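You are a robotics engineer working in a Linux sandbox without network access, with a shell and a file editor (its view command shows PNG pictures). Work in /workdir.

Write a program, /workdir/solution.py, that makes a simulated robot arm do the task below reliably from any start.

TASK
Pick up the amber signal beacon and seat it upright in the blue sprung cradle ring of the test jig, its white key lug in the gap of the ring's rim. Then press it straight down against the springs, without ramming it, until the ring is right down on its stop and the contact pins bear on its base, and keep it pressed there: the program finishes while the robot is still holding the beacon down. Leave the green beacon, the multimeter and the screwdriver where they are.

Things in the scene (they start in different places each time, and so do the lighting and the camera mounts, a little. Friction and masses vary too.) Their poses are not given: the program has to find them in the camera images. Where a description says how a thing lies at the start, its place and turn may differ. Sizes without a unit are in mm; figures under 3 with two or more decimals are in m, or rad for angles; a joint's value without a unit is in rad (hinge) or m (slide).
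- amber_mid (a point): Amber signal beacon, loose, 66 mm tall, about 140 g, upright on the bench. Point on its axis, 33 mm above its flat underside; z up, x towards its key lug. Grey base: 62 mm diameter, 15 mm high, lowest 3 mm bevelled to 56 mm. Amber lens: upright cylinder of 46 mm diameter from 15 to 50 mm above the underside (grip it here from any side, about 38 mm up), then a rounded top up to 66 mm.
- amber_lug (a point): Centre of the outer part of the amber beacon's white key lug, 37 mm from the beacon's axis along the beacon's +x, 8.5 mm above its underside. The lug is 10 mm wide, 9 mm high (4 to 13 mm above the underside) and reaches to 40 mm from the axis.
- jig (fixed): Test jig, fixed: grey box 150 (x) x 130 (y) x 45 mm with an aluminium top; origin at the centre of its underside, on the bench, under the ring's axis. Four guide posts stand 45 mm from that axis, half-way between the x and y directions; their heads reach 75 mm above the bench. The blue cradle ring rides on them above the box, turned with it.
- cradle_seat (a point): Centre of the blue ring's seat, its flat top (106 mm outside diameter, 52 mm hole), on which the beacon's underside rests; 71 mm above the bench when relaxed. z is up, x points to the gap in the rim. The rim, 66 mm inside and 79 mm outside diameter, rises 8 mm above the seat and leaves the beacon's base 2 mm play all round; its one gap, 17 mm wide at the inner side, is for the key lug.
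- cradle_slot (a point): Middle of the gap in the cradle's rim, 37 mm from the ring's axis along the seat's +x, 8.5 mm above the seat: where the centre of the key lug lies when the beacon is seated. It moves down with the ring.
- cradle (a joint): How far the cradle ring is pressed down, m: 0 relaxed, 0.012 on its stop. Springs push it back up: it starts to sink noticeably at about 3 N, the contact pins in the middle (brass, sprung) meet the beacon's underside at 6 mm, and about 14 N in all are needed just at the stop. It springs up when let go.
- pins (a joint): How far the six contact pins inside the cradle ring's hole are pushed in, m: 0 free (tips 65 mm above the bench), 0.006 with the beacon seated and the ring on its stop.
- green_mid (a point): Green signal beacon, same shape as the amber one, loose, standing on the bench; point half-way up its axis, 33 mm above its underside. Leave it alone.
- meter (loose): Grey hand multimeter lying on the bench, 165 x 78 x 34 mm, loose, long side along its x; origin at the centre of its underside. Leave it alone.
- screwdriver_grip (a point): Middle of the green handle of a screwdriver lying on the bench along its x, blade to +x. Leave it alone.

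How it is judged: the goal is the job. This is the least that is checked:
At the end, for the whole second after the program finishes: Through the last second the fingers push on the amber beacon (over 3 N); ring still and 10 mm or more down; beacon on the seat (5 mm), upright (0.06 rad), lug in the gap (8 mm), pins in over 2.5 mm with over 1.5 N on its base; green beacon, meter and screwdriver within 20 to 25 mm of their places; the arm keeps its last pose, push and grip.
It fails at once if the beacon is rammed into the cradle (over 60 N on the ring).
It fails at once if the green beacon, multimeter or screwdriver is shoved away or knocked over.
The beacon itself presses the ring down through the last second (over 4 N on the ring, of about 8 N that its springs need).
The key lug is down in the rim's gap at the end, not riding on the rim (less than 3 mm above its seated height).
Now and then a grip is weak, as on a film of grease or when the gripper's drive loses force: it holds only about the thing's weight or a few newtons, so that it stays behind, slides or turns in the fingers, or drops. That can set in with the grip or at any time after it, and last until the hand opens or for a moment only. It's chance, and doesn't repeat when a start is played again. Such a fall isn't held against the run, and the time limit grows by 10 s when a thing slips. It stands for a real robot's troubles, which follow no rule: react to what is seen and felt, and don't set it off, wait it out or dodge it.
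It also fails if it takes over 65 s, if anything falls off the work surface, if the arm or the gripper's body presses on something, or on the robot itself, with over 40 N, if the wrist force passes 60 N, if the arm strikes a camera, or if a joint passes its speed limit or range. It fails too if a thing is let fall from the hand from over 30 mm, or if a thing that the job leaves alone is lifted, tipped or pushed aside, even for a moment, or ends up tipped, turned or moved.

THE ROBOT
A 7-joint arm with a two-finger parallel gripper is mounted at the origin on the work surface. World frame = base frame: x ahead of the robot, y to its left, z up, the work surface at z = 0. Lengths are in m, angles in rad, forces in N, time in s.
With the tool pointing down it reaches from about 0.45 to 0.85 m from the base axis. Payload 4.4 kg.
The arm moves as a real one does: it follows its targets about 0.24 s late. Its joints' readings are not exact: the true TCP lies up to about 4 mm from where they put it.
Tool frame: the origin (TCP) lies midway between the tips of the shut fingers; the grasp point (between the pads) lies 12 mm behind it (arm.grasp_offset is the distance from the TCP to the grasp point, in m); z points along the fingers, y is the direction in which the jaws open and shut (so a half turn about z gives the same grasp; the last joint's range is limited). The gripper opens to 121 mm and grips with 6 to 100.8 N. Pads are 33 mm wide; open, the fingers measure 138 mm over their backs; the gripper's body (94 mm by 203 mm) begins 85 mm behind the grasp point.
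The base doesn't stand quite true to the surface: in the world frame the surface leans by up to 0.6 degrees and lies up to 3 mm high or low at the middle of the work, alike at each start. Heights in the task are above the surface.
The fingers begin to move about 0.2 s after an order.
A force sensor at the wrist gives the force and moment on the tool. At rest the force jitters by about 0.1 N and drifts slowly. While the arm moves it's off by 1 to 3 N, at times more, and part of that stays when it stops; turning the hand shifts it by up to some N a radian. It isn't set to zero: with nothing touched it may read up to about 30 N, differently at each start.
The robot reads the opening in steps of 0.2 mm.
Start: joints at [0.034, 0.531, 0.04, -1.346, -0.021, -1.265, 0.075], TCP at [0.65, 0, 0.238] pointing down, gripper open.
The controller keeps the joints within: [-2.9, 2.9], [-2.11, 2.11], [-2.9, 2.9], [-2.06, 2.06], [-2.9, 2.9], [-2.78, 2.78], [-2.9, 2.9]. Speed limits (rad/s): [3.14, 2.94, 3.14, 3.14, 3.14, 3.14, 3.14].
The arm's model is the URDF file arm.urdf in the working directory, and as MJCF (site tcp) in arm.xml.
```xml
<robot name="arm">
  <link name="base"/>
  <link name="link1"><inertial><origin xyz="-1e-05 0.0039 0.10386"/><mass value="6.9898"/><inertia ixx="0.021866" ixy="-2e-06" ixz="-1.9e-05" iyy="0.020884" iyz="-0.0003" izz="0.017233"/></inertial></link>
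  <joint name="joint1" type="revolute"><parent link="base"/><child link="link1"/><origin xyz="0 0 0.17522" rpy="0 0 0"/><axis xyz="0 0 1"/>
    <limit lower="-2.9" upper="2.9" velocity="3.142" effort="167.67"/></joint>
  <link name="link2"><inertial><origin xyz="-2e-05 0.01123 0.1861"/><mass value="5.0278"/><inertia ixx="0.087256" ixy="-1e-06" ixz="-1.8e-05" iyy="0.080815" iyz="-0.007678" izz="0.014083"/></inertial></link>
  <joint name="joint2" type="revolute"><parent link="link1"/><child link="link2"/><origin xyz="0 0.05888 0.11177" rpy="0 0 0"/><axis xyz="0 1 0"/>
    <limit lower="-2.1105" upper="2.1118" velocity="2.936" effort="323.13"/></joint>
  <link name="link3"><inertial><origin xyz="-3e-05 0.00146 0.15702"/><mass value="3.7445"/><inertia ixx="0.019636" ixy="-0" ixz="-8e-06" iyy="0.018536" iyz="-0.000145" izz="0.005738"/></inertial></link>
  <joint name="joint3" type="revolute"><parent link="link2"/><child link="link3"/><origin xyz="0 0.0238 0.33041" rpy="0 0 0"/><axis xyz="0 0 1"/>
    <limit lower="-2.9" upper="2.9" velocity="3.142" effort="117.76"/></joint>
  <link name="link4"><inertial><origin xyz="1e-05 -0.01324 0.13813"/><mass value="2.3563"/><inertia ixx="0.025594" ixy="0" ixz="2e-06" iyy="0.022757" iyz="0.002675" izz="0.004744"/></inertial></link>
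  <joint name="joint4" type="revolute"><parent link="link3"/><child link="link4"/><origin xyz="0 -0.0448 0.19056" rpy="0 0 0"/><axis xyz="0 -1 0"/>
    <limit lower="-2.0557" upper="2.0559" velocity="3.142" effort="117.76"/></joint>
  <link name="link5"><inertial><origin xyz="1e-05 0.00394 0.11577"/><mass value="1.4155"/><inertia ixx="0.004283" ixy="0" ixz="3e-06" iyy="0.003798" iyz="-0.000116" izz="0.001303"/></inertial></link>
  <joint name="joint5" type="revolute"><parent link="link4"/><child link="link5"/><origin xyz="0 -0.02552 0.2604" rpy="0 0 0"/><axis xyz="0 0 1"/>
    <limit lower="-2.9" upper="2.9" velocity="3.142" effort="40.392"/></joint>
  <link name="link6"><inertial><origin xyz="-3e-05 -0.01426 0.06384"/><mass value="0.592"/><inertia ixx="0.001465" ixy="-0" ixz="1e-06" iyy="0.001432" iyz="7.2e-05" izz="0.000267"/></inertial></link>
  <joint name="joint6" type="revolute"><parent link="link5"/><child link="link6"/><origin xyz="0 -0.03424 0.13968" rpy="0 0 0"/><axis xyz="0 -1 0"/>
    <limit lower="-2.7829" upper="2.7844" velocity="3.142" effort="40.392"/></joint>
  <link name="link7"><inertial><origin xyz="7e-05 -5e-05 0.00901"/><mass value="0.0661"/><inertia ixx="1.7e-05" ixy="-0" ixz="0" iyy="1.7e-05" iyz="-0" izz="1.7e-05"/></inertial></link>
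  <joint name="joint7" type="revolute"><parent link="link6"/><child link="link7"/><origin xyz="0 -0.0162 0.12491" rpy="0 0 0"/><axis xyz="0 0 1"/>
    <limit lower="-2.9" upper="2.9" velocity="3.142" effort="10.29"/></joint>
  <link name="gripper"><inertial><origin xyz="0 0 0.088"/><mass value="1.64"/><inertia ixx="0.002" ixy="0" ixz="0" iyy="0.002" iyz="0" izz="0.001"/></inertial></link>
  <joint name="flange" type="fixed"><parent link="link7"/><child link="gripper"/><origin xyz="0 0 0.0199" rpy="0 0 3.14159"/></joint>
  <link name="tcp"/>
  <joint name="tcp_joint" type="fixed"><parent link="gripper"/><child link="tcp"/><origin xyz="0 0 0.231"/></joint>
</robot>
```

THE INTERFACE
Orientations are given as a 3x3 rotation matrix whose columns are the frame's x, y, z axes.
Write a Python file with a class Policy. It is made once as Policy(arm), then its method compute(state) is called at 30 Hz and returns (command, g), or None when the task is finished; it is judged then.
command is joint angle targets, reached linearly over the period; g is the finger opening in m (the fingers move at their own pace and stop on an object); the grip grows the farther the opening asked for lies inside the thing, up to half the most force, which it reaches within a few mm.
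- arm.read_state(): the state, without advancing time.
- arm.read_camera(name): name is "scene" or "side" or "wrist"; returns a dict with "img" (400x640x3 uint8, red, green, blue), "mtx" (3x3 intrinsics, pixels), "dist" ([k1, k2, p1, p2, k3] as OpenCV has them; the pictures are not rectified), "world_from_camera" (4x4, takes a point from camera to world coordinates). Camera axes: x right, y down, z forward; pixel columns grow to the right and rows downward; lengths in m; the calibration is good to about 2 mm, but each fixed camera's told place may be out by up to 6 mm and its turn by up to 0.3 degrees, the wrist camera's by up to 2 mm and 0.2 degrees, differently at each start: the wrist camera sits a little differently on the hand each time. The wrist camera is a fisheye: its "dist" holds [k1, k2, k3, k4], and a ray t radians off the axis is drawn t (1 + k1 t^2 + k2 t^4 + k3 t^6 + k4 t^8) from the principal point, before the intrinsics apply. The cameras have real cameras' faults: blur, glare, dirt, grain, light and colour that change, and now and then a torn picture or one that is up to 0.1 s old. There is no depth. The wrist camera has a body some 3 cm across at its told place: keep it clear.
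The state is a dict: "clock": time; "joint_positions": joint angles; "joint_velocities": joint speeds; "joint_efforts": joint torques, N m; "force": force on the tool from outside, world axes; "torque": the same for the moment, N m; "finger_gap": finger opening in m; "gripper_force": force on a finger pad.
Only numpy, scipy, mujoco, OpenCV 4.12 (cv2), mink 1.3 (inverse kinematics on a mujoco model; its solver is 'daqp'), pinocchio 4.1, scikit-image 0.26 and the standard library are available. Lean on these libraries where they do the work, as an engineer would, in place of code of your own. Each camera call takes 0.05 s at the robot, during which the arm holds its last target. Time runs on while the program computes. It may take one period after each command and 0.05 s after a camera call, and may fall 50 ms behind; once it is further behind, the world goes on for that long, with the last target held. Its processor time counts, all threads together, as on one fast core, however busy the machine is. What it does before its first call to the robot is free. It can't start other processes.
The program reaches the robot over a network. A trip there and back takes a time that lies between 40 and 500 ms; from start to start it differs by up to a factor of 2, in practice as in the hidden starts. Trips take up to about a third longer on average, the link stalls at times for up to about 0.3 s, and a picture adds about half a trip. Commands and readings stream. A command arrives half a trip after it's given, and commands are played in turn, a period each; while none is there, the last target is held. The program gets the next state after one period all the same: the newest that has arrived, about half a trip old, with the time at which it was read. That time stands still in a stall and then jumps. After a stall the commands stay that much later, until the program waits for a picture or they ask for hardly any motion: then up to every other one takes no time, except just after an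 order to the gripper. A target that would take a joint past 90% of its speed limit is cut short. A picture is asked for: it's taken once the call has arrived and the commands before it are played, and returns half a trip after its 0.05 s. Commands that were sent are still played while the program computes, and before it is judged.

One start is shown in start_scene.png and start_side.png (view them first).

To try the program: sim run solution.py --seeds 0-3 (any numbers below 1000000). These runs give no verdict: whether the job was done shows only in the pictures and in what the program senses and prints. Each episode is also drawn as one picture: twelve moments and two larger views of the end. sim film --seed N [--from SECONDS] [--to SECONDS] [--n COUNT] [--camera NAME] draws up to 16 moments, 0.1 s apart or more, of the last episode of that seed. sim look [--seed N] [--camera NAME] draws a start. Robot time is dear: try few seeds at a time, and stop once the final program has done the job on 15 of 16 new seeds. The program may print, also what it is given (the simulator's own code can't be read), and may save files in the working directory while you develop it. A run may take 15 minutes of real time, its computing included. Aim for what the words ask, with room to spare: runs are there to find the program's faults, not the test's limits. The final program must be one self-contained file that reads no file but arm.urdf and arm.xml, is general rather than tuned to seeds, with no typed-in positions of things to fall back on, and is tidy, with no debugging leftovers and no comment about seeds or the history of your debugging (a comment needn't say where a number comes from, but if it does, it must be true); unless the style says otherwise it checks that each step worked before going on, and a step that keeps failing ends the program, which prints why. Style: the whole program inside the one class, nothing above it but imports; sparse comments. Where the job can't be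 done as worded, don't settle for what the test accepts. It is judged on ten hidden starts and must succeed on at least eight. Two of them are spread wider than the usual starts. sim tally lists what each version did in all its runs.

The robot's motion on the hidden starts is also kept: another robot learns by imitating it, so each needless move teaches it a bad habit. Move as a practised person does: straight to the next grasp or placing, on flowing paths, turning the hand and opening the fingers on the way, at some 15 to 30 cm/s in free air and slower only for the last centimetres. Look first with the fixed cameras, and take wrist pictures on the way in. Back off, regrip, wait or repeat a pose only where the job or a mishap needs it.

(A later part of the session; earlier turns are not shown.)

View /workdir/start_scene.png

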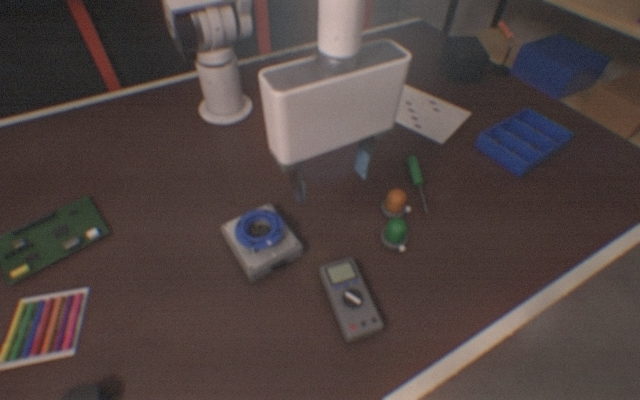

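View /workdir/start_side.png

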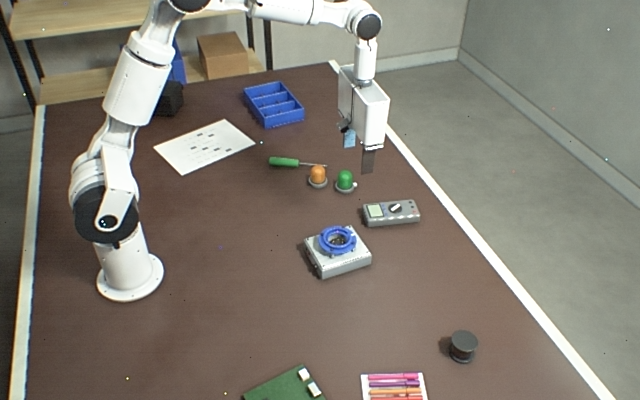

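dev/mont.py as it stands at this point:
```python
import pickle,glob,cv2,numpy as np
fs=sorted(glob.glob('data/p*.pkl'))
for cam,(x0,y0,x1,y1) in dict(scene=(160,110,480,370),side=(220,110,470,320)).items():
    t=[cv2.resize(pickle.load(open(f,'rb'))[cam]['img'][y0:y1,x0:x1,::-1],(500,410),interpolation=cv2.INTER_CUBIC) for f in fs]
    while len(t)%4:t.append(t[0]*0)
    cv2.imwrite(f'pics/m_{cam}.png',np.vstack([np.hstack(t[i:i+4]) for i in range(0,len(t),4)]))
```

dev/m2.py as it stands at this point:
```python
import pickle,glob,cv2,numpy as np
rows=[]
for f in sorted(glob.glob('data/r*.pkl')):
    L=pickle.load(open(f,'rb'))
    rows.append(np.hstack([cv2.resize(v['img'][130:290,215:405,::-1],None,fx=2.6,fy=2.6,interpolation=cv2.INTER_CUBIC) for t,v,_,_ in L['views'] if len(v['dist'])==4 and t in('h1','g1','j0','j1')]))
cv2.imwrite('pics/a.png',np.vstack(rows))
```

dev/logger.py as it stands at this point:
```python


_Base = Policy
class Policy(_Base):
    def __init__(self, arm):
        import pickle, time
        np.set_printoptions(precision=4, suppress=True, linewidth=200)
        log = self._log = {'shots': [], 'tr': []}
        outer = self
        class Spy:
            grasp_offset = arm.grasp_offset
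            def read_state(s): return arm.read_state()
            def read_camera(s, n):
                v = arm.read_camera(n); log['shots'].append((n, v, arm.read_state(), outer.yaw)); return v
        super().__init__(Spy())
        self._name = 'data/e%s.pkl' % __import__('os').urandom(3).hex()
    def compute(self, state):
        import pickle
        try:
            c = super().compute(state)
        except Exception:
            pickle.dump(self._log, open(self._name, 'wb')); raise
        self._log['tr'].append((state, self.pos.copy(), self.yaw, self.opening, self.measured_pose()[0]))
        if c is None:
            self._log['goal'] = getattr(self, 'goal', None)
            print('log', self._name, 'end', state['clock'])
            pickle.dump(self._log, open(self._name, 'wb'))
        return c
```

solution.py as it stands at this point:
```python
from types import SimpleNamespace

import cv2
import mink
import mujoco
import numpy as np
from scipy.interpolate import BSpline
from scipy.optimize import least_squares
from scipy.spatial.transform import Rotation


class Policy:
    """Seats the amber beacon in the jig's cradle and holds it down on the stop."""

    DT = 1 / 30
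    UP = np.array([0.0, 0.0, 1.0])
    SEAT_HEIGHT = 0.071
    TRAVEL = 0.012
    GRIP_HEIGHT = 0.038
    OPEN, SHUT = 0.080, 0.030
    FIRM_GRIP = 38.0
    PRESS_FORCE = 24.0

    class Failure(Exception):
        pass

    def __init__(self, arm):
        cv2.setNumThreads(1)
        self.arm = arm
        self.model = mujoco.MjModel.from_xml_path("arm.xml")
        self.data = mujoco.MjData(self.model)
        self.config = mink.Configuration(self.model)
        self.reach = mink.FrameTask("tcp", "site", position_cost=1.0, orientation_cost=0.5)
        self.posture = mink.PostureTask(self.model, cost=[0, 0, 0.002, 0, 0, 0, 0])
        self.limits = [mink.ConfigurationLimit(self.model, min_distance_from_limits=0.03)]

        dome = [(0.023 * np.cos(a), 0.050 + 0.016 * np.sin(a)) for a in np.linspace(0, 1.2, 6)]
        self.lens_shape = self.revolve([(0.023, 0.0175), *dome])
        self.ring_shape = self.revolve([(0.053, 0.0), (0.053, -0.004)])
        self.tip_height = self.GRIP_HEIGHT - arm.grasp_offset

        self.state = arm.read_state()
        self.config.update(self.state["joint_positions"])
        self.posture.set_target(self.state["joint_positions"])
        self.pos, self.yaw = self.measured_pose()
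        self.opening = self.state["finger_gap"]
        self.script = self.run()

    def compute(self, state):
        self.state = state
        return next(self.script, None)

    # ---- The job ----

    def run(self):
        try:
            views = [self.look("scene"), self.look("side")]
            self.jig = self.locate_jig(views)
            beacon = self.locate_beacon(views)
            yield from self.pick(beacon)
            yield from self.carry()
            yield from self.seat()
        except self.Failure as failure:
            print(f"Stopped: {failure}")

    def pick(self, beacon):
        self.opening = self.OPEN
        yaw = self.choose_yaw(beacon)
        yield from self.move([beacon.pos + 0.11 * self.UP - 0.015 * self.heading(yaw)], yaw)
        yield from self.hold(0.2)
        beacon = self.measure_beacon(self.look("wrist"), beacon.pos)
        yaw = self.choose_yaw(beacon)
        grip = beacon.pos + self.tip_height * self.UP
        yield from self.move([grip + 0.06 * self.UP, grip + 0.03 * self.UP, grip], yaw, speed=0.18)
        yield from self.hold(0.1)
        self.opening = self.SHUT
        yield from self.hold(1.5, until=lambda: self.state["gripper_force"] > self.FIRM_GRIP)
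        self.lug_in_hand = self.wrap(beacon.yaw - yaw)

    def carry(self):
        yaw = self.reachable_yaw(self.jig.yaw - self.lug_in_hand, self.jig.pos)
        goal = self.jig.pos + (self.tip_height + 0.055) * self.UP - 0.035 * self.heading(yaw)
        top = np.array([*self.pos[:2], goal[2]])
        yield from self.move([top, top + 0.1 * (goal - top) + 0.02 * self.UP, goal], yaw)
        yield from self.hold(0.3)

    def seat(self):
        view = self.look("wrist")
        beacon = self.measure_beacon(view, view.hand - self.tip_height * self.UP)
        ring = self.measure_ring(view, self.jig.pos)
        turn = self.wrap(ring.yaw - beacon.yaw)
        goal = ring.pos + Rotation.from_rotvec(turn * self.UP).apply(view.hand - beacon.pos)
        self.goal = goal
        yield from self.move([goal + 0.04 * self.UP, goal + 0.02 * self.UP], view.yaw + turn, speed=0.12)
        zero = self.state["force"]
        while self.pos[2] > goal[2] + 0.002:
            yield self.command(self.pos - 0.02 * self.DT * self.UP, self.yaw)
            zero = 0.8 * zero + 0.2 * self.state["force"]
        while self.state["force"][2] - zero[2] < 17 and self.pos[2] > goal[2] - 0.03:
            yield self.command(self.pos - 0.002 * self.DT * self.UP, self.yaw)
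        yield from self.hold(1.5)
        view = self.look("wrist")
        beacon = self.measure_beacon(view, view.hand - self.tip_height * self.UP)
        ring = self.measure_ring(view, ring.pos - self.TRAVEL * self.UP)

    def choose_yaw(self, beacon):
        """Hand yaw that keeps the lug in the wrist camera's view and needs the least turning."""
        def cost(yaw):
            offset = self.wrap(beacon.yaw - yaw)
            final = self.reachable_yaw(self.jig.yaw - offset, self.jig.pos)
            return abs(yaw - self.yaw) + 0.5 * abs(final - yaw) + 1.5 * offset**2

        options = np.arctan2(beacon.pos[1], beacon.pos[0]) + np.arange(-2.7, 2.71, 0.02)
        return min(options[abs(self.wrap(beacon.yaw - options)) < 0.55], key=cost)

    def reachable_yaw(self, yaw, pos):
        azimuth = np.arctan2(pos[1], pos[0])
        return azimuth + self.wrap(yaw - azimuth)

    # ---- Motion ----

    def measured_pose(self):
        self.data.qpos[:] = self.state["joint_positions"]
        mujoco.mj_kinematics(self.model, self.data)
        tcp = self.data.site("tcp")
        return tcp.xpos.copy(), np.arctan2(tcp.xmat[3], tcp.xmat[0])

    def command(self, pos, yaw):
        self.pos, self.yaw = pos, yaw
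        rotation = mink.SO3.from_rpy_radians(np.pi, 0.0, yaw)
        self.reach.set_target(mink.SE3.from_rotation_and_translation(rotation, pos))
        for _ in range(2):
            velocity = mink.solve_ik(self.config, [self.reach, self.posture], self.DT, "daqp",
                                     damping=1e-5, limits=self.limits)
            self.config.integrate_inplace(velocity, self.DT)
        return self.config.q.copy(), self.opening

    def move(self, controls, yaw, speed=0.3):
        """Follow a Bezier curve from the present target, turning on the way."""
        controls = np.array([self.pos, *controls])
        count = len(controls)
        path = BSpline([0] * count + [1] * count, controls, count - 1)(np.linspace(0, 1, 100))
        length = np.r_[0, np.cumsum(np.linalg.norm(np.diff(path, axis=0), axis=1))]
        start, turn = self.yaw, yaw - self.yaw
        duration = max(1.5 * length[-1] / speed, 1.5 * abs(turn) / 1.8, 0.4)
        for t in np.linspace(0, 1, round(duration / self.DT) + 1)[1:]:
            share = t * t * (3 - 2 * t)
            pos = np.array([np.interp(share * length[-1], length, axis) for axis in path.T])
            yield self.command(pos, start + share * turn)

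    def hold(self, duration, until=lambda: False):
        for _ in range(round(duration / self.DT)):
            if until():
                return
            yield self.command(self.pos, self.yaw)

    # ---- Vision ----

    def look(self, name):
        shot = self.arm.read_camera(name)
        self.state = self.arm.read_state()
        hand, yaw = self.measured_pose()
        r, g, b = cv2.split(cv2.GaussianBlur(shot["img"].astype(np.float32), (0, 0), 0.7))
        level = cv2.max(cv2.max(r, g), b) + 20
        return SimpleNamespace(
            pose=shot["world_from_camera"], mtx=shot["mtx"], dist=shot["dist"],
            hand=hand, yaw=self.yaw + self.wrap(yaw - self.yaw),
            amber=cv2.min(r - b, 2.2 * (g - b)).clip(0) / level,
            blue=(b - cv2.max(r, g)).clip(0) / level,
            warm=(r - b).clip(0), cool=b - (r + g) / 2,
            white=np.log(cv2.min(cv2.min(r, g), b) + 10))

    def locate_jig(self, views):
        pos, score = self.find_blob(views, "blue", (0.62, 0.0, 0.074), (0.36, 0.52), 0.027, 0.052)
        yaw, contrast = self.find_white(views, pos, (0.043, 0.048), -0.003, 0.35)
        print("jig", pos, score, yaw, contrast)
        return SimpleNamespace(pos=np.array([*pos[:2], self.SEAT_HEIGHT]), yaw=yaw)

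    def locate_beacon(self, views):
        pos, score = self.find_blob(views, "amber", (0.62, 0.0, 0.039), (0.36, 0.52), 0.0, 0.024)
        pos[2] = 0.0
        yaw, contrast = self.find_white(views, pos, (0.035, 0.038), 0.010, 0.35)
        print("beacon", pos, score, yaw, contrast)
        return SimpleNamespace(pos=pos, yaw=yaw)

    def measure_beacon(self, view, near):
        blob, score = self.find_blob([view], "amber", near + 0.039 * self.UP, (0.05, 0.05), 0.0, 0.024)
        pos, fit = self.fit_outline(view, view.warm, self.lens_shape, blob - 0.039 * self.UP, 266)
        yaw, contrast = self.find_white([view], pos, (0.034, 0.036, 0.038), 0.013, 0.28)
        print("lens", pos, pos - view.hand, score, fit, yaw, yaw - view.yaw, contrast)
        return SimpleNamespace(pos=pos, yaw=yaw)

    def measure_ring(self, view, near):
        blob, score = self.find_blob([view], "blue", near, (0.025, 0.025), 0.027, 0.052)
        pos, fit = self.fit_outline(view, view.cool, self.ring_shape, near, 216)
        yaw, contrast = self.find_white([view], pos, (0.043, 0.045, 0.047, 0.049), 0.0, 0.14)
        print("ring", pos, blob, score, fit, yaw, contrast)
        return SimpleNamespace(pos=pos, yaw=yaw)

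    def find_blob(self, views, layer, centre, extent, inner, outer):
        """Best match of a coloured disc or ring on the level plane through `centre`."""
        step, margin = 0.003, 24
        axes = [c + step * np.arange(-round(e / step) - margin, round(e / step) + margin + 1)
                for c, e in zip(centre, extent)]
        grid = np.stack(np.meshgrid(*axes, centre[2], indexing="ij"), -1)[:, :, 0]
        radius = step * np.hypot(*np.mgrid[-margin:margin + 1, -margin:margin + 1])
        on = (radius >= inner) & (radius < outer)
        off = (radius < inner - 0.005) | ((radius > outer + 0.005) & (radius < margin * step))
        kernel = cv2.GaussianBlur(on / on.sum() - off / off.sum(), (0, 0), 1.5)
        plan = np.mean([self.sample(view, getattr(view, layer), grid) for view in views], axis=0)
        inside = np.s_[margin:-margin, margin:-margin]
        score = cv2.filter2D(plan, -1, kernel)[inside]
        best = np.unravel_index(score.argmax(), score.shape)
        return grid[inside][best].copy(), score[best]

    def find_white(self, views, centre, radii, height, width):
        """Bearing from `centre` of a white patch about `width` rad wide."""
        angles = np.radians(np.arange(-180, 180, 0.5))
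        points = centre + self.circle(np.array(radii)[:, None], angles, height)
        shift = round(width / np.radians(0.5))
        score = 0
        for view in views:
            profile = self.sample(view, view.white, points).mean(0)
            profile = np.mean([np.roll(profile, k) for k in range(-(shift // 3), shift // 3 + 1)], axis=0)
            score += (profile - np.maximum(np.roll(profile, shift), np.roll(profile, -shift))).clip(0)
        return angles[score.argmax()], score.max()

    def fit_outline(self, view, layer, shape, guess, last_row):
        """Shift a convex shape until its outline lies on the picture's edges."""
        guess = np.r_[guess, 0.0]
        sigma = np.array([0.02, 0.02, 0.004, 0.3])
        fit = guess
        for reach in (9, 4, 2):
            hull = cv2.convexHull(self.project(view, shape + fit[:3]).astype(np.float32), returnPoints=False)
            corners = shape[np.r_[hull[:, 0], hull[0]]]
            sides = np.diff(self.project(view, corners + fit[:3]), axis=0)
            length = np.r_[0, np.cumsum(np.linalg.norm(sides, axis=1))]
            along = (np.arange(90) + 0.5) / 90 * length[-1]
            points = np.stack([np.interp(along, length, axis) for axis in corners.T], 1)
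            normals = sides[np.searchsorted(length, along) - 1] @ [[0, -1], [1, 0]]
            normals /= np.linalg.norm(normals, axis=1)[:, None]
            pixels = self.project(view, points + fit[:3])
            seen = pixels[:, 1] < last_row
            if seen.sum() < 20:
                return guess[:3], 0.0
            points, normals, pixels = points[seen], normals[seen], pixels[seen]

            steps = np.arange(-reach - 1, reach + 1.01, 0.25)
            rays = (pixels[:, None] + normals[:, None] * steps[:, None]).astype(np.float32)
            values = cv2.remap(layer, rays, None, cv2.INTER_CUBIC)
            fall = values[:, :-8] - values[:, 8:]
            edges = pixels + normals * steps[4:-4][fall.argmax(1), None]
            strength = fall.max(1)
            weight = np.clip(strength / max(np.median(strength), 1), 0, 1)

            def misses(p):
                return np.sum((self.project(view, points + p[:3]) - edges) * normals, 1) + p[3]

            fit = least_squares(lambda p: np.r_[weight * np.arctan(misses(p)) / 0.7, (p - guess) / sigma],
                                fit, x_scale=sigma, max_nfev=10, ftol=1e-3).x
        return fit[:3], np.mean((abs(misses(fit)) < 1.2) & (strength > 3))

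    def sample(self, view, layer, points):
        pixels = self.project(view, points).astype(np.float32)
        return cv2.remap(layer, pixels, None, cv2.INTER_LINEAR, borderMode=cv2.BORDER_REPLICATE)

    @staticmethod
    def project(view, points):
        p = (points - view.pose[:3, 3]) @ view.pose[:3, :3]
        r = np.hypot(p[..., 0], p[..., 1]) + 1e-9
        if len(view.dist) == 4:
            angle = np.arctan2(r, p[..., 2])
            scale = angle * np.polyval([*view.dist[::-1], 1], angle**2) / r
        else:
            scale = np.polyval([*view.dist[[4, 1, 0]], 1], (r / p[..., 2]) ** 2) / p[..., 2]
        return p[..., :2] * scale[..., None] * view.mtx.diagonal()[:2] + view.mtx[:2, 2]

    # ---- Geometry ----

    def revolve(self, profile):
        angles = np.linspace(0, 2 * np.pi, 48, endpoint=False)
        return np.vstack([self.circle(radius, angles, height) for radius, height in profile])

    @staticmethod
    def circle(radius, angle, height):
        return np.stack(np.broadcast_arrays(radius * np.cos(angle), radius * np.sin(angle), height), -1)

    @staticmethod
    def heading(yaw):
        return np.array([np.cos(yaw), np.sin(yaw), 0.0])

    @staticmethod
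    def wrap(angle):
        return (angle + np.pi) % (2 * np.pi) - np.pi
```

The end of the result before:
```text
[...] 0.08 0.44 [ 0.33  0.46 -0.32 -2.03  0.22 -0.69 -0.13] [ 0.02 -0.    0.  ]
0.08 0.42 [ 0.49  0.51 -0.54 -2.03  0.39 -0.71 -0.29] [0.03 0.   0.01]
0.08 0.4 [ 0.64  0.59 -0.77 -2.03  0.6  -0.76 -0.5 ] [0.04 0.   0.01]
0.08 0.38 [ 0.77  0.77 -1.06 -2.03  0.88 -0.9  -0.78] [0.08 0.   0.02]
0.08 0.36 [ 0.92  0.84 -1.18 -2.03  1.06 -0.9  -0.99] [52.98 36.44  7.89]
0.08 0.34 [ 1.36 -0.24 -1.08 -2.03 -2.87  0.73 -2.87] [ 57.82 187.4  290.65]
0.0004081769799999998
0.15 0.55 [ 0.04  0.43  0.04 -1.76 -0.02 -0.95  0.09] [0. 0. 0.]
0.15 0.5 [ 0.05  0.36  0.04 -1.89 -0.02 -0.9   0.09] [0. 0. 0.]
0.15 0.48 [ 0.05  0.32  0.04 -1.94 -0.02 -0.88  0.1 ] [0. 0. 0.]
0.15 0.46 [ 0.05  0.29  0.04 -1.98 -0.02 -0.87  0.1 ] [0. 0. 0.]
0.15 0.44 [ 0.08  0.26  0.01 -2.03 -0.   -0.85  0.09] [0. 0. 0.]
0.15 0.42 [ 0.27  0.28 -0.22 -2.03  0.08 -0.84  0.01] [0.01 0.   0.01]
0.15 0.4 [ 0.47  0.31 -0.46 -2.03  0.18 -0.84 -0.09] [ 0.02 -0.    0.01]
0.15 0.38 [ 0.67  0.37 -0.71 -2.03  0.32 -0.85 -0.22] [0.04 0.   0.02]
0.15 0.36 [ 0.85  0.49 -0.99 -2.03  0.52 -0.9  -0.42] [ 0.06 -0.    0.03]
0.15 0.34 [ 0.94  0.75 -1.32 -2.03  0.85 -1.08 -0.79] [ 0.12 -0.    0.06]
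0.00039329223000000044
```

```bash
cd /workdir; cat > solution.py <<'E'
from types import SimpleNamespace

import cv2
import mink
import mujoco
import numpy as np
from scipy.interpolate import BSpline
from scipy.ndimage import uniform_filter1d
from scipy.optimize import least_squares
from scipy.spatial.transform import Rotation


class Policy:
    """Seats the amber beacon in the jig's cradle and holds it down on the stop."""

    DT = 1 / 30
    UP = np.array([0.0, 0.0, 1.0])
    BEARINGS = np.radians(np.arange(-180, 180, 0.5))
    TRIES = 4

    BOX_HEIGHT, SEAT_HEIGHT, TRAVEL = 0.045, 0.071, 0.012
    LENS_MIDDLE, GRIP_HEIGHT = 0.039, 0.038
    OPEN, SHUT = 0.074, 0.030
    FIRM_GRIP, TOUCH_FORCE, HOLD_FORCE = 38.0, 2.0, 20.0

    # Wrist picture rows below which the gripper's body and the fingers block the view.
    BODY_ROW, FINGER_ROW = 266, 216

    class Failure(Exception):
        """The job cannot go on."""

    class Lost(Exception):
        """The beacon is not in the hand, or not where it was thought to be."""

    def __init__(self, arm):
        cv2.setNumThreads(1)
        self.arm = arm
        self.model = mujoco.MjModel.from_xml_path("arm.xml")
        self.data = mujoco.MjData(self.model)
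        self.config = mink.Configuration(self.model)
        self.reach = mink.FrameTask("tcp", "site", position_cost=1.0, orientation_cost=0.5)
        self.posture = mink.PostureTask(self.model, cost=[0, 0, 0.002, 0, 0, 0, 0])
        self.limits = [mink.ConfigurationLimit(self.model, min_distance_from_limits=0.04),
                       mink.VelocityLimit(self.model, {f"joint{i}": 2.4 for i in range(1, 8)})]

        dome = [(0.023 * np.cos(a), 0.050 + 0.016 * np.sin(a)) for a in np.linspace(0, 1.4, 6)]
        self.lens_shape = self.revolve([(0.023, 0.0175), *dome])
        self.ring_shape = self.revolve([(0.053, 0.0), (0.053, -0.004)])
        self.tip_height = self.GRIP_HEIGHT - arm.grasp_offset

        self.state = arm.read_state()
        self.home = self.state["joint_positions"]
        self.config.update(self.home)
        start = self.tool_pose(self.home)
        self.camera_to_tool = np.linalg.inv(arm.read_camera("wrist")["world_from_camera"]) @ start
        self.pos, self.yaw, self.swivel = start[:3, 3], np.arctan2(start[1, 0], start[0, 0]), self.home[2]
        self.opening = self.state["finger_gap"]
        self.holding = False
        self.script = self.run()

    def compute(self, state):
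        self.state = state
        return next(self.script, None)

    # ---- The job ----

    def run(self):
        try:
            beacon = self.survey()
            for _ in range(self.TRIES):
                try:
                    yield from self.pick(beacon)
                    yield from self.place()
                    print("Done: the beacon is seated and held down on the stop.")
                    return
                except self.Lost as mishap:
                    print(f"Looking for the beacon again: {mishap}.")
                    beacon = yield from self.search()
            raise self.Failure("the beacon was lost too many times")
        except self.Failure as failure:
            print(f"Stopped: {failure}.")

    def survey(self):
        for _ in range(self.TRIES):
            views = [self.look("scene"), self.look("side")]
            self.jig = self.locate_jig(views)
            self.green, _ = self.find_on_bench(views, "green", self.LENS_MIDDLE, 0.0, 0.024)
            beacon = self.locate_beacon(views, [0.0])
            if self.jig and beacon:
                return beacon
        raise self.Failure("the jig or the amber beacon is not in the pictures")

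    def pick(self, beacon):
        self.opening = self.OPEN
        swivel = self.plan_posture(beacon)
        yaw = self.choose_yaw(beacon)
        above = beacon.pos + 0.11 * self.UP - 0.015 * self.heading(yaw)
        yield from self.move([*self.arch(above), above], yaw, swivel=swivel)
        yield from self.hold(0.2)
        beacon = self.observe(lambda view: self.measure_standing(view, beacon.pos))
        if not beacon:
            raise self.Lost("it is not standing under the hand")
        yaw = self.choose_yaw(beacon)
        grip = beacon.pos + self.tip_height * self.UP
        yield from self.move([grip + 0.07 * self.UP, grip + 0.04 * self.UP, grip], yaw, speed=0.2)
        yield from self.hold(0.1)
        yield from self.close()
        self.lug_in_hand = self.wrap(beacon.yaw - yaw)

    def close(self):
        for _ in range(self.TRIES):
            self.opening = self.SHUT
            yield from self.hold(1.4, until=self.grip_is_firm)
            if self.state["finger_gap"] < self.SHUT + 0.004:
                raise self.Lost("the fingers shut on nothing")
            if self.grip_is_firm():
                self.holding = True
                return
            print("Gripping again: the grip is weak.")
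            yield from self.release()
        raise self.Failure("the fingers get no firm grip on the lens")

    def release(self):
        self.holding, self.opening = False, self.OPEN
        yield from self.hold(1.5, until=lambda: self.state["finger_gap"] > self.OPEN - 0.015)

    def grip_is_firm(self):
        return self.state["gripper_force"] > self.FIRM_GRIP and abs(self.state["finger_gap"] - 0.046) < 0.003

    def place(self):
        for _ in range(self.TRIES):
            yield from self.carry()
            slipped = yield from self.lower()
            if slipped or not self.grip_is_firm():
                yield from self.push(self.TOUCH_FORCE)
                yield from self.regrip()
            fault = yield from self.press()
            if fault == "it leans":
                yield from self.regrip()
                fault = yield from self.press()
            if not fault:
                return
            print(f"Seating the beacon again: {fault}.")
        raise self.Failure(f"the beacon cannot be seated, {fault}")

    def carry(self):
        """Bring the beacon to just short of the ring, where the wrist camera sees both."""
        yaw = self.jig.neutral + self.wrap(self.jig.yaw - self.lug_in_hand - self.jig.neutral)
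        goal = self.jig.pos + (self.tip_height + 0.055) * self.UP - 0.035 * self.heading(yaw)
        yield from self.move([*self.arch(goal), goal], yaw)
        yield from self.hold(0.4)

    def lower(self):
        """Line the beacon up with the ring and lower it into the rim; tells whether it has slipped."""
        seen = self.observe(lambda view: self.measure_both(view, self.jig.pos))
        if not seen:
            yield from self.hold(0.5)
            raise self.Failure("the ring and the held beacon cannot be made out")
        view, beacon, ring = seen
        self.jig.pos, self.jig.yaw = ring.pos, ring.yaw
        self.lug_in_hand = self.wrap(beacon.yaw - view.yaw)
        self.idle_force = self.state["force"][2]
        self.touch = None
        turn = self.wrap(ring.yaw - beacon.yaw)
        self.goal = ring.pos + Rotation.from_rotvec(turn * self.UP).apply(view.hand - beacon.pos)
        entry = self.goal + 0.018 * self.UP
        level = np.array([*entry[:2], (entry[2] + self.pos[2]) / 2])
        yield from self.move([level, entry], view.yaw + turn, speed=0.15)
        while self.pos[2] > self.goal[2] + 0.001:
            yield self.command(self.pos - 0.03 * self.DT * self.UP, self.yaw)
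        return beacon.slipped

    def push(self, force):
        """Go straight down until the wrist feels `force`; tells whether it does."""
        # The arm is a spring: how far its target may run ahead of it caps the force at a sudden stop.
        lead = 0.0036 * np.hypot(*self.pos[:2])
        deadline = self.state["clock"] + 12
        while self.pos[2] > self.goal[2] - 0.032 and self.state["clock"] < deadline:
            load, height = self.load(), self.tool_pose(self.state["joint_positions"])[2, 3]
            if load < self.TOUCH_FORCE or self.touch is None:
                self.touch = height
            if load > force:
                return True
            floor = height - lead - np.interp(load, [2.5, 7.0], [0.004, 0.0])
            step = np.clip(0.5 * (self.pos[2] - floor), 0.001 * self.DT, 0.015 * self.DT)
            yield self.command(self.pos - step * self.UP, self.yaw)
        return False

    def press(self):
        """Press the ring onto its stop and check the result; gives what is wrong, if anything."""
        for _ in range(2 * self.TRIES):
            if not (yield from self.push(self.HOLD_FORCE)):
                return "the ring's stop cannot be felt"
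            yield from self.hold(0.4, until=lambda: self.load() < self.HOLD_FORCE - 1)
            if self.load() < self.HOLD_FORCE - 1:
                continue
            firm_load = self.load()
            fault = self.inspect()
            if fault or self.load() > max(self.HOLD_FORCE, firm_load - 1.5):
                return fault
        return "the push does not hold"

    def inspect(self):
        seen = self.observe(lambda view: self.measure_both(view, self.jig.pos - self.TRAVEL * self.UP))
        if not seen:
            return "it cannot be seen in the ring"
        view, beacon, ring = seen
        print("inspect", (beacon.pos - ring.pos) * 1e3, self.wrap(beacon.yaw - ring.yaw), beacon.tilt, (view.hand - self.goal) * 1e3, self.load())
        if np.linalg.norm((beacon.pos - ring.pos)[:2]) > 0.0045:
            return "it is off the ring's centre"
        if abs(self.wrap(beacon.yaw - ring.yaw)) > 0.12:
            return "its lug is beside the gap"
        if view.hand[2] > self.goal[2] - 0.008:
            return "it stands too high"
        if abs(beacon.tilt) > 0.06:
            return "it leans"
        return None

    def regrip(self):
        """Let the beacon settle in the relaxed ring and take it afresh."""
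        print("Gripping again in the ring: the beacon is not held squarely and firmly.")
        yield from self.move([np.array([*self.pos[:2], self.touch])], self.yaw, speed=0.03)
        yield from self.hold(0.2)
        yield from self.release()
        beacon = self.observe(lambda view: self.measure_standing(view, self.jig.pos))
        if not beacon or np.linalg.norm((beacon.pos - self.jig.pos)[:2]) > 0.006:
            raise self.Lost("it did not settle in the ring")
        self.goal = np.array([*beacon.pos[:2], self.jig.pos[2] + self.tip_height])
        yield from self.move([self.goal], self.yaw, speed=0.08)
        yield from self.hold(0.2)
        self.idle_force = self.state["force"][2]
        yield from self.close()

    def search(self):
        self.holding, self.opening = False, self.OPEN
        for height in (0.17, 0.26):
            if self.pos[2] < height - 0.03:
                yield from self.move([np.array([*self.pos[:2], height])], self.yaw)
            yield from self.hold(0.5)
            views = [self.look(name) for name in ("scene", "side", "wrist")]
            beacon = self.locate_beacon(views, [0.0, self.BOX_HEIGHT, self.SEAT_HEIGHT])
            if beacon:
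                return beacon
        raise self.Failure("the beacon is nowhere to be seen")

    def load(self):
        return self.state["force"][2] - self.idle_force

    # ---- Planning and motion ----

    def plan_posture(self, beacon):
        """Elbow swivel that reaches both beacon and ring, and the yaws that centre the last joint there."""
        spots = [(beacon, self.tip_height), (self.jig, self.tip_height - self.TRAVEL)]
        swivel = self.swivel
        for _ in range(2):
            for thing, height in spots:
                azimuth = np.arctan2(thing.pos[1], thing.pos[0])
                goal = thing.pos + height * self.UP - 0.006 * self.heading(azimuth)
                trial = mink.Configuration(self.model, self.home)
                for pos in [*np.linspace(self.tool_pose(self.home)[:3, 3], goal, 12), goal, goal]:
                    self.track(trial, pos, azimuth, swivel, 1.0)
                if np.linalg.norm(self.tool_pose(trial.q)[:3, 3] - goal) > 0.008:
                    raise self.Failure("the beacon or the jig is out of reach")
                swivel = min(swivel, trial.q[2])
                thing.neutral = azimuth + trial.q[6]
        self.neutral = beacon.neutral
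        return swivel

    def choose_yaw(self, beacon):
        """Hand yaw with the lug in the wrist camera's view, room for the fingers and little turning."""
        yaws = self.neutral + np.arange(-2.74, 2.75, 0.02)
        offsets = self.wrap(beacon.yaw - yaws)
        finals = self.wrap(self.jig.yaw - offsets - self.jig.neutral)
        fingers = np.stack([beacon.pos + self.circle(0.048, yaws + a, 0.0) for a in (-1.9, -1.25, 1.25, 1.9)])
        room = np.linalg.norm((fingers - self.green)[..., :2], axis=-1) - 0.031
        if beacon.pos[2] < self.BOX_HEIGHT / 2:
            room = np.minimum(room, self.outside_box(fingers))
        cost = (abs(yaws - self.yaw) + 0.5 * abs(self.jig.neutral + finals - yaws) + 1.5 * offsets**2
                + 200 * (0.012 - room.min(0)).clip(0) + 100 * ((abs(offsets) > 0.6) | (abs(finals) > 2.7)))
        return yaws[cost.argmin()]

    def outside_box(self, points):
        axes = np.array([self.heading(self.jig.yaw), self.heading(self.jig.yaw + np.pi / 2)])
        return (abs((points - self.jig.pos) @ axes.T) - [0.075, 0.065]).max(-1)

    def arch(self, goal):
        """Control points that lift the hand clear before it travels to a higher goal."""
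        if goal[2] <= self.pos[2]:
            return []
        top = np.array([*self.pos[:2], goal[2]])
        way = goal - top
        return [top, top + 0.1 * way + min(0.02, 0.1 * np.linalg.norm(way)) * self.UP]

    def move(self, controls, yaw, speed=0.3, swivel=None):
        """Follow a Bezier curve from the present target, turning on the way."""
        controls = np.array([self.pos, *controls])
        count = len(controls)
        path = BSpline([0] * count + [1] * count, controls, count - 1)(np.linspace(0, 1, 100))
        length = np.r_[0, np.cumsum(np.linalg.norm(np.diff(path, axis=0), axis=1))]
        start = np.array([self.yaw, self.swivel])
        turn = np.array([yaw, self.swivel if swivel is None else swivel]) - start
        duration = max(1.5 * length[-1] / speed, 1.5 * (abs(turn) @ [1, 1.5]) / 1.9, 0.3)
        for t in np.linspace(0, 1, round(duration / self.DT) + 1)[1:]:
            share = t * t * (3 - 2 * t)
            yaw, self.swivel = start + share * turn
            yield self.command(np.array([np.interp(share * length[-1], length, axis) for axis in path.T]), yaw)

    def hold(self, duration, until=lambda: False):
        for _ in range(round(duration / self.DT)):
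            if until():
                return
            yield self.command(self.pos, self.yaw)

    def command(self, pos, yaw):
        if self.holding and self.state["finger_gap"] < self.SHUT + 0.004:
            raise self.Lost("it slipped out of the fingers")
        self.pos, self.yaw = pos, yaw
        self.track(self.config, pos, yaw, self.swivel, self.DT)
        return self.config.q.copy(), self.opening

    def track(self, config, pos, yaw, swivel, duration):
        self.reach.set_target(mink.SE3.from_rotation_and_translation(mink.SO3.from_rpy_radians(np.pi, 0, yaw), pos))
        self.posture.set_target(np.full(7, swivel))
        for _ in range(2):
            velocity = mink.solve_ik(config, [self.reach, self.posture], duration / 2, "daqp",
                                     damping=1e-6, limits=self.limits)
            config.integrate_inplace(velocity, duration / 2)

    def tool_pose(self, joints):
        self.data.qpos[:] = joints
        mujoco.mj_kinematics(self.model, self.data)
        tcp, pose = self.data.site("tcp"), np.eye(4)
        pose[:3, :3], pose[:3, 3] = tcp.xmat.reshape(3, 3), tcp.xpos
        return pose

    # ---- Vision ----

    def look(self, name):
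        shot = self.arm.read_camera(name)
        self.state = self.arm.read_state()
        r, g, b = cv2.split(cv2.GaussianBlur(shot["img"].astype(np.float32), (0, 0), 0.7))
        level = cv2.max(cv2.max(r, g), b) + 20
        view = SimpleNamespace(
            pose=shot["world_from_camera"], mtx=shot["mtx"], dist=shot["dist"],
            amber=cv2.min(r - b, 2.2 * (g - b)).clip(0) / level,
            blue=(b - cv2.max(r, g)).clip(0) / level,
            green=(g - cv2.max(r, b)).clip(0) / level,
            white=np.log(cv2.min(cv2.min(r, g), b) + 10),
            warm=(r - b).clip(0), cool=b - (r + g) / 2)
        if name == "wrist":
            tool = view.pose @ self.camera_to_tool
            view.hand = tool[:3, 3]
            view.yaw = self.yaw + self.wrap(np.arctan2(tool[1, 0], tool[0, 0]) - self.yaw)
        return view

    def observe(self, measure):
        """Take wrist pictures until `measure` can use one."""
        for _ in range(3):
            result = measure(self.look("wrist"))
            if result:
                return result
        return None

    def locate_jig(self, views):
        pos, score = self.find_on_bench(views, "blue", self.SEAT_HEIGHT + 0.003, 0.027, 0.052)
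        if score < 0.06:
            return None
        pos[2] = self.SEAT_HEIGHT
        gap = sum(self.gap_evidence(view, pos, 0.35) for view in views)
        print("jig", pos, score, self.BEARINGS[gap.argmax()], gap.max())
        return SimpleNamespace(pos=pos, yaw=self.BEARINGS[gap.argmax()])

    def locate_beacon(self, views, levels):
        found = []
        for level in levels:
            pos, score = self.find_on_bench(views, "amber", level + self.LENS_MIDDLE, 0.0, 0.024)
            if score > 0.11 and (level == 0 or self.outside_box(pos) < 0):
                found.append((score, pos - self.LENS_MIDDLE * self.UP))
        if not found:
            return None
        score, pos = max(found, key=lambda item: item[0])
        lug = sum(self.contrast(view, view.white, pos, (0.035, 0.038), 0.010, 0.35) for view in views)
        # A lug that no camera shows lies behind the lens.
        away = sum((pos - view.pose[:3, 3]) / np.linalg.norm(pos - view.pose[:3, 3]) for view in views[:2])
        lug += 0.15 * np.cos(self.BEARINGS - np.arctan2(away[1], away[0]))
        print("beacon", pos, score, self.BEARINGS[lug.argmax()], lug.max())
        return SimpleNamespace(pos=pos, yaw=self.BEARINGS[lug.argmax()])

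    def measure_standing(self, view, near):
        blob, _ = self.find_blob([view], "amber", near + self.LENS_MIDDLE * self.UP, (0.05, 0.05), 0.0, 0.024)
        pos, _, fit = self.fit_outline(view, view.warm, self.lens_shape, blob - self.LENS_MIDDLE * self.UP, self.BODY_ROW)
        lug = self.contrast(view, view.white, pos, (0.034, 0.036, 0.038), 0.013, 0.28)
        print("standing", pos, fit, self.BEARINGS[lug.argmax()], lug.max())
        if fit < 0.7 or lug.max() < 0.2:
            return None
        return SimpleNamespace(pos=pos, yaw=self.BEARINGS[lug.argmax()])

    def measure_held(self, view):
        near = view.hand - self.tip_height * self.UP
        blob, _ = self.find_blob([view], "amber", near + self.LENS_MIDDLE * self.UP, (0.03, 0.01), 0.0, 0.024)
        guess = blob - self.LENS_MIDDLE * self.UP
        pos, tilt, fit = self.fit_outline(view, view.warm, self.lens_shape, guess, self.BODY_ROW, loose=True)
        slipped = abs(pos[2] - near[2]) > 0.008 or abs(tilt) > 0.08
        print("  loose", (pos - near) * 1e3, tilt, fit)
        if not slipped:
            pos, _, fit = self.fit_outline(view, view.warm, self.lens_shape, guess, self.BODY_ROW)
        lug = self.contrast(view, view.white, pos, (0.034, 0.036, 0.038), 0.013, 0.28)
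        lug *= np.where(abs(self.wrap(self.BEARINGS - view.yaw - self.lug_in_hand)) < 0.35, 1.0, 0.3)
        lug *= abs(self.wrap(self.BEARINGS - view.yaw)) < 1.1
        print("held", (pos - near) * 1e3, fit, self.wrap(self.BEARINGS[lug.argmax()] - view.yaw - self.lug_in_hand), lug.max())
        if fit < 0.7 or lug.max() < 0.1:
            return None
        return SimpleNamespace(pos=pos, yaw=self.BEARINGS[lug.argmax()], tilt=tilt, slipped=slipped)

    def measure_ring(self, view, near):
        blob, _ = self.find_blob([view], "blue", near, (0.025, 0.025), 0.027, 0.052)
        pos, _, fit = self.fit_outline(view, view.cool, self.ring_shape, blob, self.FINGER_ROW)
        gap = self.gap_evidence(view, pos, 0.14)
        gap *= self.project(view, pos + self.circle(0.045, self.BEARINGS, 0.0))[:, 1] < self.FINGER_ROW
        print("ring", pos, fit, self.BEARINGS[gap.argmax()], gap.max())
        if fit < 0.65 or gap.max() < 0.15:
            return None
        return SimpleNamespace(pos=pos, yaw=self.BEARINGS[gap.argmax()])

    def measure_both(self, view, near):
        beacon, ring = self.measure_held(view), self.measure_ring(view, near)
        return (view, beacon, ring) if beacon and ring else None

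    def gap_evidence(self, view, centre, width):
        """The white mark outside the rim's gap counts most where the guide posts flank it."""
        mark = self.contrast(view, view.white, centre, (0.043, 0.045, 0.047, 0.049), 0.0, width)
        posts = self.contrast(view, -view.blue, centre, (0.043, 0.045, 0.047), 0.004, max(width, 0.25))
        eighth = len(self.BEARINGS) // 8
        flanked = np.minimum(np.roll(posts, eighth), np.roll(posts, -eighth))
        return mark * (1 + np.minimum(flanked / 0.1, 1))

    def contrast(self, view, layer, centre, radii, height, width):
        """For each bearing about `centre`, how far a patch `width` rad wide stands out from both sides."""
        points = centre + self.circle(np.array(radii)[:, None], self.BEARINGS, height)
        shift = round(width / (self.BEARINGS[1] - self.BEARINGS[0]))
        profile = uniform_filter1d(self.sample(view, layer, points).mean(0), shift // 3 * 2 + 1, mode="wrap")
        return (profile - np.maximum(np.roll(profile, shift), np.roll(profile, -shift))).clip(0)

    def find_on_bench(self, views, colour, height, inner, outer):
        return self.find_blob(views, colour, (0.62, 0.0, height), (0.34, 0.52), inner, outer)

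    def find_blob(self, views, colour, centre, extent, inner, outer):
        """Best match of a coloured disc or ring on the level plane through `centre`."""
        step, margin = 0.003, 24
        axes = [c + step * np.arange(-round(e / step) - margin, round(e / step) + margin + 1)
                for c, e in zip(centre, extent)]
        grid = np.stack(np.meshgrid(*axes, centre[2], indexing="ij"), -1)[:, :, 0]
        radius = step * np.hypot(*np.mgrid[-margin:margin + 1, -margin:margin + 1])
        on = (radius >= inner) & (radius < outer)
        off = (radius < inner - 0.005) | ((radius > outer + 0.005) & (radius < margin * step))
        kernel = cv2.GaussianBlur(on / on.sum() - off / off.sum(), (0, 0), 1.5)
        plan = np.mean([self.sample(view, getattr(view, colour), grid) for view in views], axis=0)
        inside = np.s_[margin:-margin, margin:-margin]
        score = cv2.filter2D(plan, -1, kernel)[inside]
        best = np.unravel_index(score.argmax(), score.shape)
        return grid[inside][best].copy(), score[best]

    def fit_outline(self, view, layer, shape, guess, last_row, loose=False):
        """Lay a convex shape's outline on the picture's edges: its place, its lean and the share that fits."""
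        # Unknowns: place, lean about the jaws' axis, and the edges' common bias in pixels.
        guess = np.r_[guess, 0.0, 0.0]
        sigma = np.array([0.02, 0.02, 0.02, 0.2, 0.3] if loose else [0.02, 0.02, 0.004, 1e-4, 0.3])
        jaws = self.heading(view.yaw + np.pi / 2)

        def pixels_of(points, p):
            return self.project(view, points @ cv2.Rodrigues(p[3] * jaws)[0].T + p[:3])

        fit = guess
        for reach in (9, 6, 3, 2) if loose else (9, 4, 2):
            hull = cv2.convexHull(pixels_of(shape, fit).astype(np.float32), returnPoints=False)
            corners = shape[np.r_[hull[:, 0], hull[0]]]
            sides = np.diff(pixels_of(corners, fit), axis=0)
            length = np.r_[0, np.cumsum(np.linalg.norm(sides, axis=1))]
            along = (np.arange(90) + 0.5) / 90 * length[-1]
            points = np.stack([np.interp(along, length, axis) for axis in corners.T], 1)
            normals = sides[np.searchsorted(length, along) - 1] @ [[0, -1], [1, 0]]
            normals /= np.linalg.norm(normals, axis=1)[:, None]
            pixels = pixels_of(points, fit)
            seen = pixels[:, 1] < last_row
            if seen.sum() < 20:
                return guess[:3], 0.0, 0.0
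            points, normals, pixels = points[seen], normals[seen], pixels[seen]

            steps = np.arange(-reach - 1, reach + 1.01, 0.25)
            rays = (pixels[:, None] + normals[:, None] * steps[:, None]).astype(np.float32)
            values = cv2.remap(layer, rays, None, cv2.INTER_CUBIC)
            fall = values[:, :-8] - values[:, 8:]
            edges = pixels + normals * steps[4:-4][fall.argmax(1), None]
            strength = fall.max(1)
            weight = np.clip(strength / max(np.median(strength), 1), 0, 1)

            def misses(p):
                return np.sum((pixels_of(points, p) - edges) * normals, 1) + p[4]

            fit = least_squares(lambda p: np.r_[weight * np.arcsinh(2 * misses(p)) / 1.3, (p - guess) / sigma],
                                fit, x_scale=sigma, max_nfev=8, ftol=1e-3).x
        return fit[:3], fit[3], np.mean((abs(misses(fit)) < 1.2) & (strength > 3))

    def sample(self, view, layer, points):
        pixels = self.project(view, points).astype(np.float32)
        return cv2.remap(layer, pixels, None, cv2.INTER_LINEAR, borderMode=cv2.BORDER_REPLICATE)

    @staticmethod
    def project(view, points):
        p = (points - view.pose[:3, 3]) @ view.pose[:3, :3]
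        r = np.hypot(p[..., 0], p[..., 1]) + 1e-9
        if len(view.dist) == 4:
            angle = np.arctan2(r, p[..., 2])
            scale = angle * np.polyval([*view.dist[::-1], 1], angle**2) / r
        else:
            scale = np.polyval([*view.dist[[4, 1, 0]], 1], (r / p[..., 2]) ** 2) / p[..., 2]
        return p[..., :2] * scale[..., None] * view.mtx.diagonal()[:2] + view.mtx[:2, 2]

    # ---- Geometry ----

    def revolve(self, profile):
        angles = np.linspace(0, 2 * np.pi, 48, endpoint=False)
        return np.vstack([self.circle(radius, angles, height) for radius, height in profile])

    @staticmethod
    def circle(radius, angle, height):
        return np.stack(np.broadcast_arrays(radius * np.cos(angle), radius * np.sin(angle), height), -1)

    @staticmethod
    def heading(yaw):
        return np.array([np.cos(yaw), np.sin(yaw), 0.0])

    @staticmethod
    def wrap(angle):
        return (angle + np.pi) % (2 * np.pi) - np.pi
E
sed -i "s/outer.yaw))/getattr(outer,'yaw',0.)))/; s/self.measured_pose()\[0\]/self.tool_pose(state['joint_positions'])[:3,3]/" dev/logger.py
cat > dev/off.py <<'E'
import sys;sys.path.insert(0,'.')
import pickle,glob,numpy as np,time
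from solution import Policy
np.set_printoptions(precision=3,suppress=True,linewidth=200)
d=pickle.load(open(sorted(glob.glob('data/p*.pkl'))[0],'rb'));st=d['st']
class A:
    grasp_offset=.012
    def read_state(s): return st
    def read_camera(s,n): return d[n]
for f in sorted(glob.glob('data/p*.pkl')):
    d=pickle.load(open(f,'rb'));P=Policy(A());t=time.process_time();b=P.survey();t1=time.process_time();s=P.plan_posture(b);print('   ',P.green,s,P.choose_yaw(b),t1-t,time.process_time()-t1)
for f in sorted(glob.glob('data/r*.pkl')):
    L=pickle.load(open(f,'rb'));print(f)
    for tag,v,pos,yaw in L['views']:
        if len(v['dist'])==4 and tag in('g1','j0','j1'):
            d={'wrist':v};P.yaw=yaw;P.lug_in_hand=0;w=P.look('wrist');P.measure_held(w)
            if tag[0]=='j':P.measure_ring(w,np.r_[L['j'],.071])
E
python dev/off.py
```

```text
jig [0.533 0.021 0.071] 0.1679472 0.5235987755982988 0.659204
beacon [0.566 0.249 0.   ] 0.2883573 0.16580627893946132 0.81243515
    [0.446 0.213 0.039] 0.040318175358875594 0.007835393002109337 0.12430857399999984 0.04091179499999997
jig [ 0.56  -0.144  0.071] 0.24051623 -0.4537856055185257 1.1694723
beacon [0.614 0.339 0.   ] 0.2783785 -2.949606435870417 0.46424994
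    [0.476 0.186 0.039] 0.040340919317633006 3.0066480126307535 0.13353122000000006 0.038497041999999926
jig [ 0.575 -0.126  0.071] 0.23106268 -0.3752457891787809 0.8281683
beacon [0.542 0.105 0.   ] 0.3359325 -2.731440279371126 0.79157174
    [0.494 0.237 0.039] 0.04026331367252089 -2.405222543695176 0.1414676779999997 0.03409857700000041
jig [ 0.629 -0.207  0.071] 0.21551965 -0.19198621771937624 0.74319965
beacon [0.53  0.117 0.   ] 0.33512688 2.2863813201125716 0.4525719
    [0.581 0.231 0.039] 0.04028462403372434 1.9622389174695227 0.13175671600000038 0.035139148999999925
jig [ 0.521 -0.132  0.071] 0.15179482 0.13962634015954636 0.5028848
beacon [0.677 0.141 0.   ] 0.30945605 1.213003830136059 0.7319116
    [0.476 0.18  0.039] 0.0403293018422543 0.888789312682214 0.13736694499999968 0.03179289700000032
jig [ 0.512 -0.21   0.071] 0.15044379 -0.3141592653589793 0.53193116
beacon [0.653 0.192 0.   ] 0.30155438 2.3649211364523164 0.7738191
    [0.497 0.177 0.039] 0.04033566202400525 2.0308561430868655 0.12586049799999977 0.03375793799999993
jig [ 0.425 -0.18   0.071] 0.1734784 -0.05235987755982989 0.8056034
beacon [0.533 0.111 0.   ] 0.27521098 1.9198621771937625 0.53776795
    [0.638 0.183 0.039] -0.1802655382252836 1.5816295915775156 0.13170210400000038 0.033691955999999745
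jig [ 0.398 -0.15   0.071] 0.21812868 -0.24434609527920614 0.8586695
beacon [0.659 0.186 0.   ] 0.2666698 -1.0733774899765127 0.93485236
    [0.434 0.219 0.039] -0.5740858955886644 -0.7366699366741133 0.12712673000000008 0.028919144000000063
jig [ 0.446 -0.204  0.071] 0.20136386 0.32288591161895097 0.5797722
beacon [0.539 0.243 0.   ] 0.29942265 -3.12413936106985 0.58118796
    [0.581 0.156 0.039] 0.04028154880191083 2.8208738398516515 0.12119298999999994 0.03144205900000019
jig [ 0.518 -0.084  0.071] 0.20604534 0.39269908169872414 0.5450101
beacon [0.434 0.162 0.   ] 0.3422688 -0.8813912722571364 0.30616146
    [0.596 0.171 0.039] -0.3110742204355204 -0.5549756631643217 0.1264172910000001 0.029191125999999734
data/r1799217544.620.pkl
  loose [ 9.527  6.067 -2.584] 0.0005661952439415058 1.0
held [ 9.15   5.845 -1.605] 1.0 -0.1838636034931036 1.0244689
  loose [-9.76   0.876 -1.163] -0.05553187923576562 1.0
held [-11.109   1.099  -1.726] 1.0 -0.19295860952617172 0.5846286
ring [ 0.564 -0.144  0.065] 0.9696969696969697 -0.4799655442984406 1.0622501
  loose [-10.116   0.975  -1.28 ] -0.03863440262267779 1.0
held [-11.043   1.114  -1.407] 1.0 -0.18461239538372842 0.7446604
ring [ 0.563 -0.145  0.066] 0.9772727272727273 -0.4625122517784973 1.397069
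data/r1799217545.467.pkl
  loose [ 3.265  2.27  -6.675] -0.07250718402637436 1.0
held [ 2.06   2.263 -3.357] 0.9857142857142858 0.06130817547935541 1.2302628
  loose [ 1.733  3.225 -4.863] -0.03352801709423596 1.0
held [ 1.358  3.103 -3.065] 1.0 0.08656918202956287 1.1931233
ring [0.533 0.031 0.068] 1.0 0.4799655442984406 1.7825737
  loose [ 1.471  2.981 -6.259] -0.028324227110939904 1.0
held [ 1.329  2.971 -4.09 ] 1.0 0.10442879999208854 1.2690713
ring [0.533 0.03  0.069] 1.0 0.4799655442984406 1.8666677
data/r1799217546.140.pkl
  loose [ 1.843 -5.805 -3.216] -0.05920588960800329 1.0
held [ 2.18  -7.069 -2.627] 1.0 0.03467377783582437 1.0594478
  loose [-6.051  0.221 -5.409] -0.08836840433747908 1.0
held [-6.051  0.221 -5.409] 1.0 0.007345421130856344 1.2162743
ring [ 0.423 -0.183  0.067] 0.9838709677419355 -0.12217304763960307 0.8727808
  loose [-6.694  0.14  -6.677] -0.07002384243444473 0.9649122807017544
held [-7.838  0.301 -4.538] 0.9482758620689655 0.026756423756620684 1.2256389
ring [ 0.422 -0.183  0.069] 0.926829268292683 -0.11344640137963143 0.46684933
```

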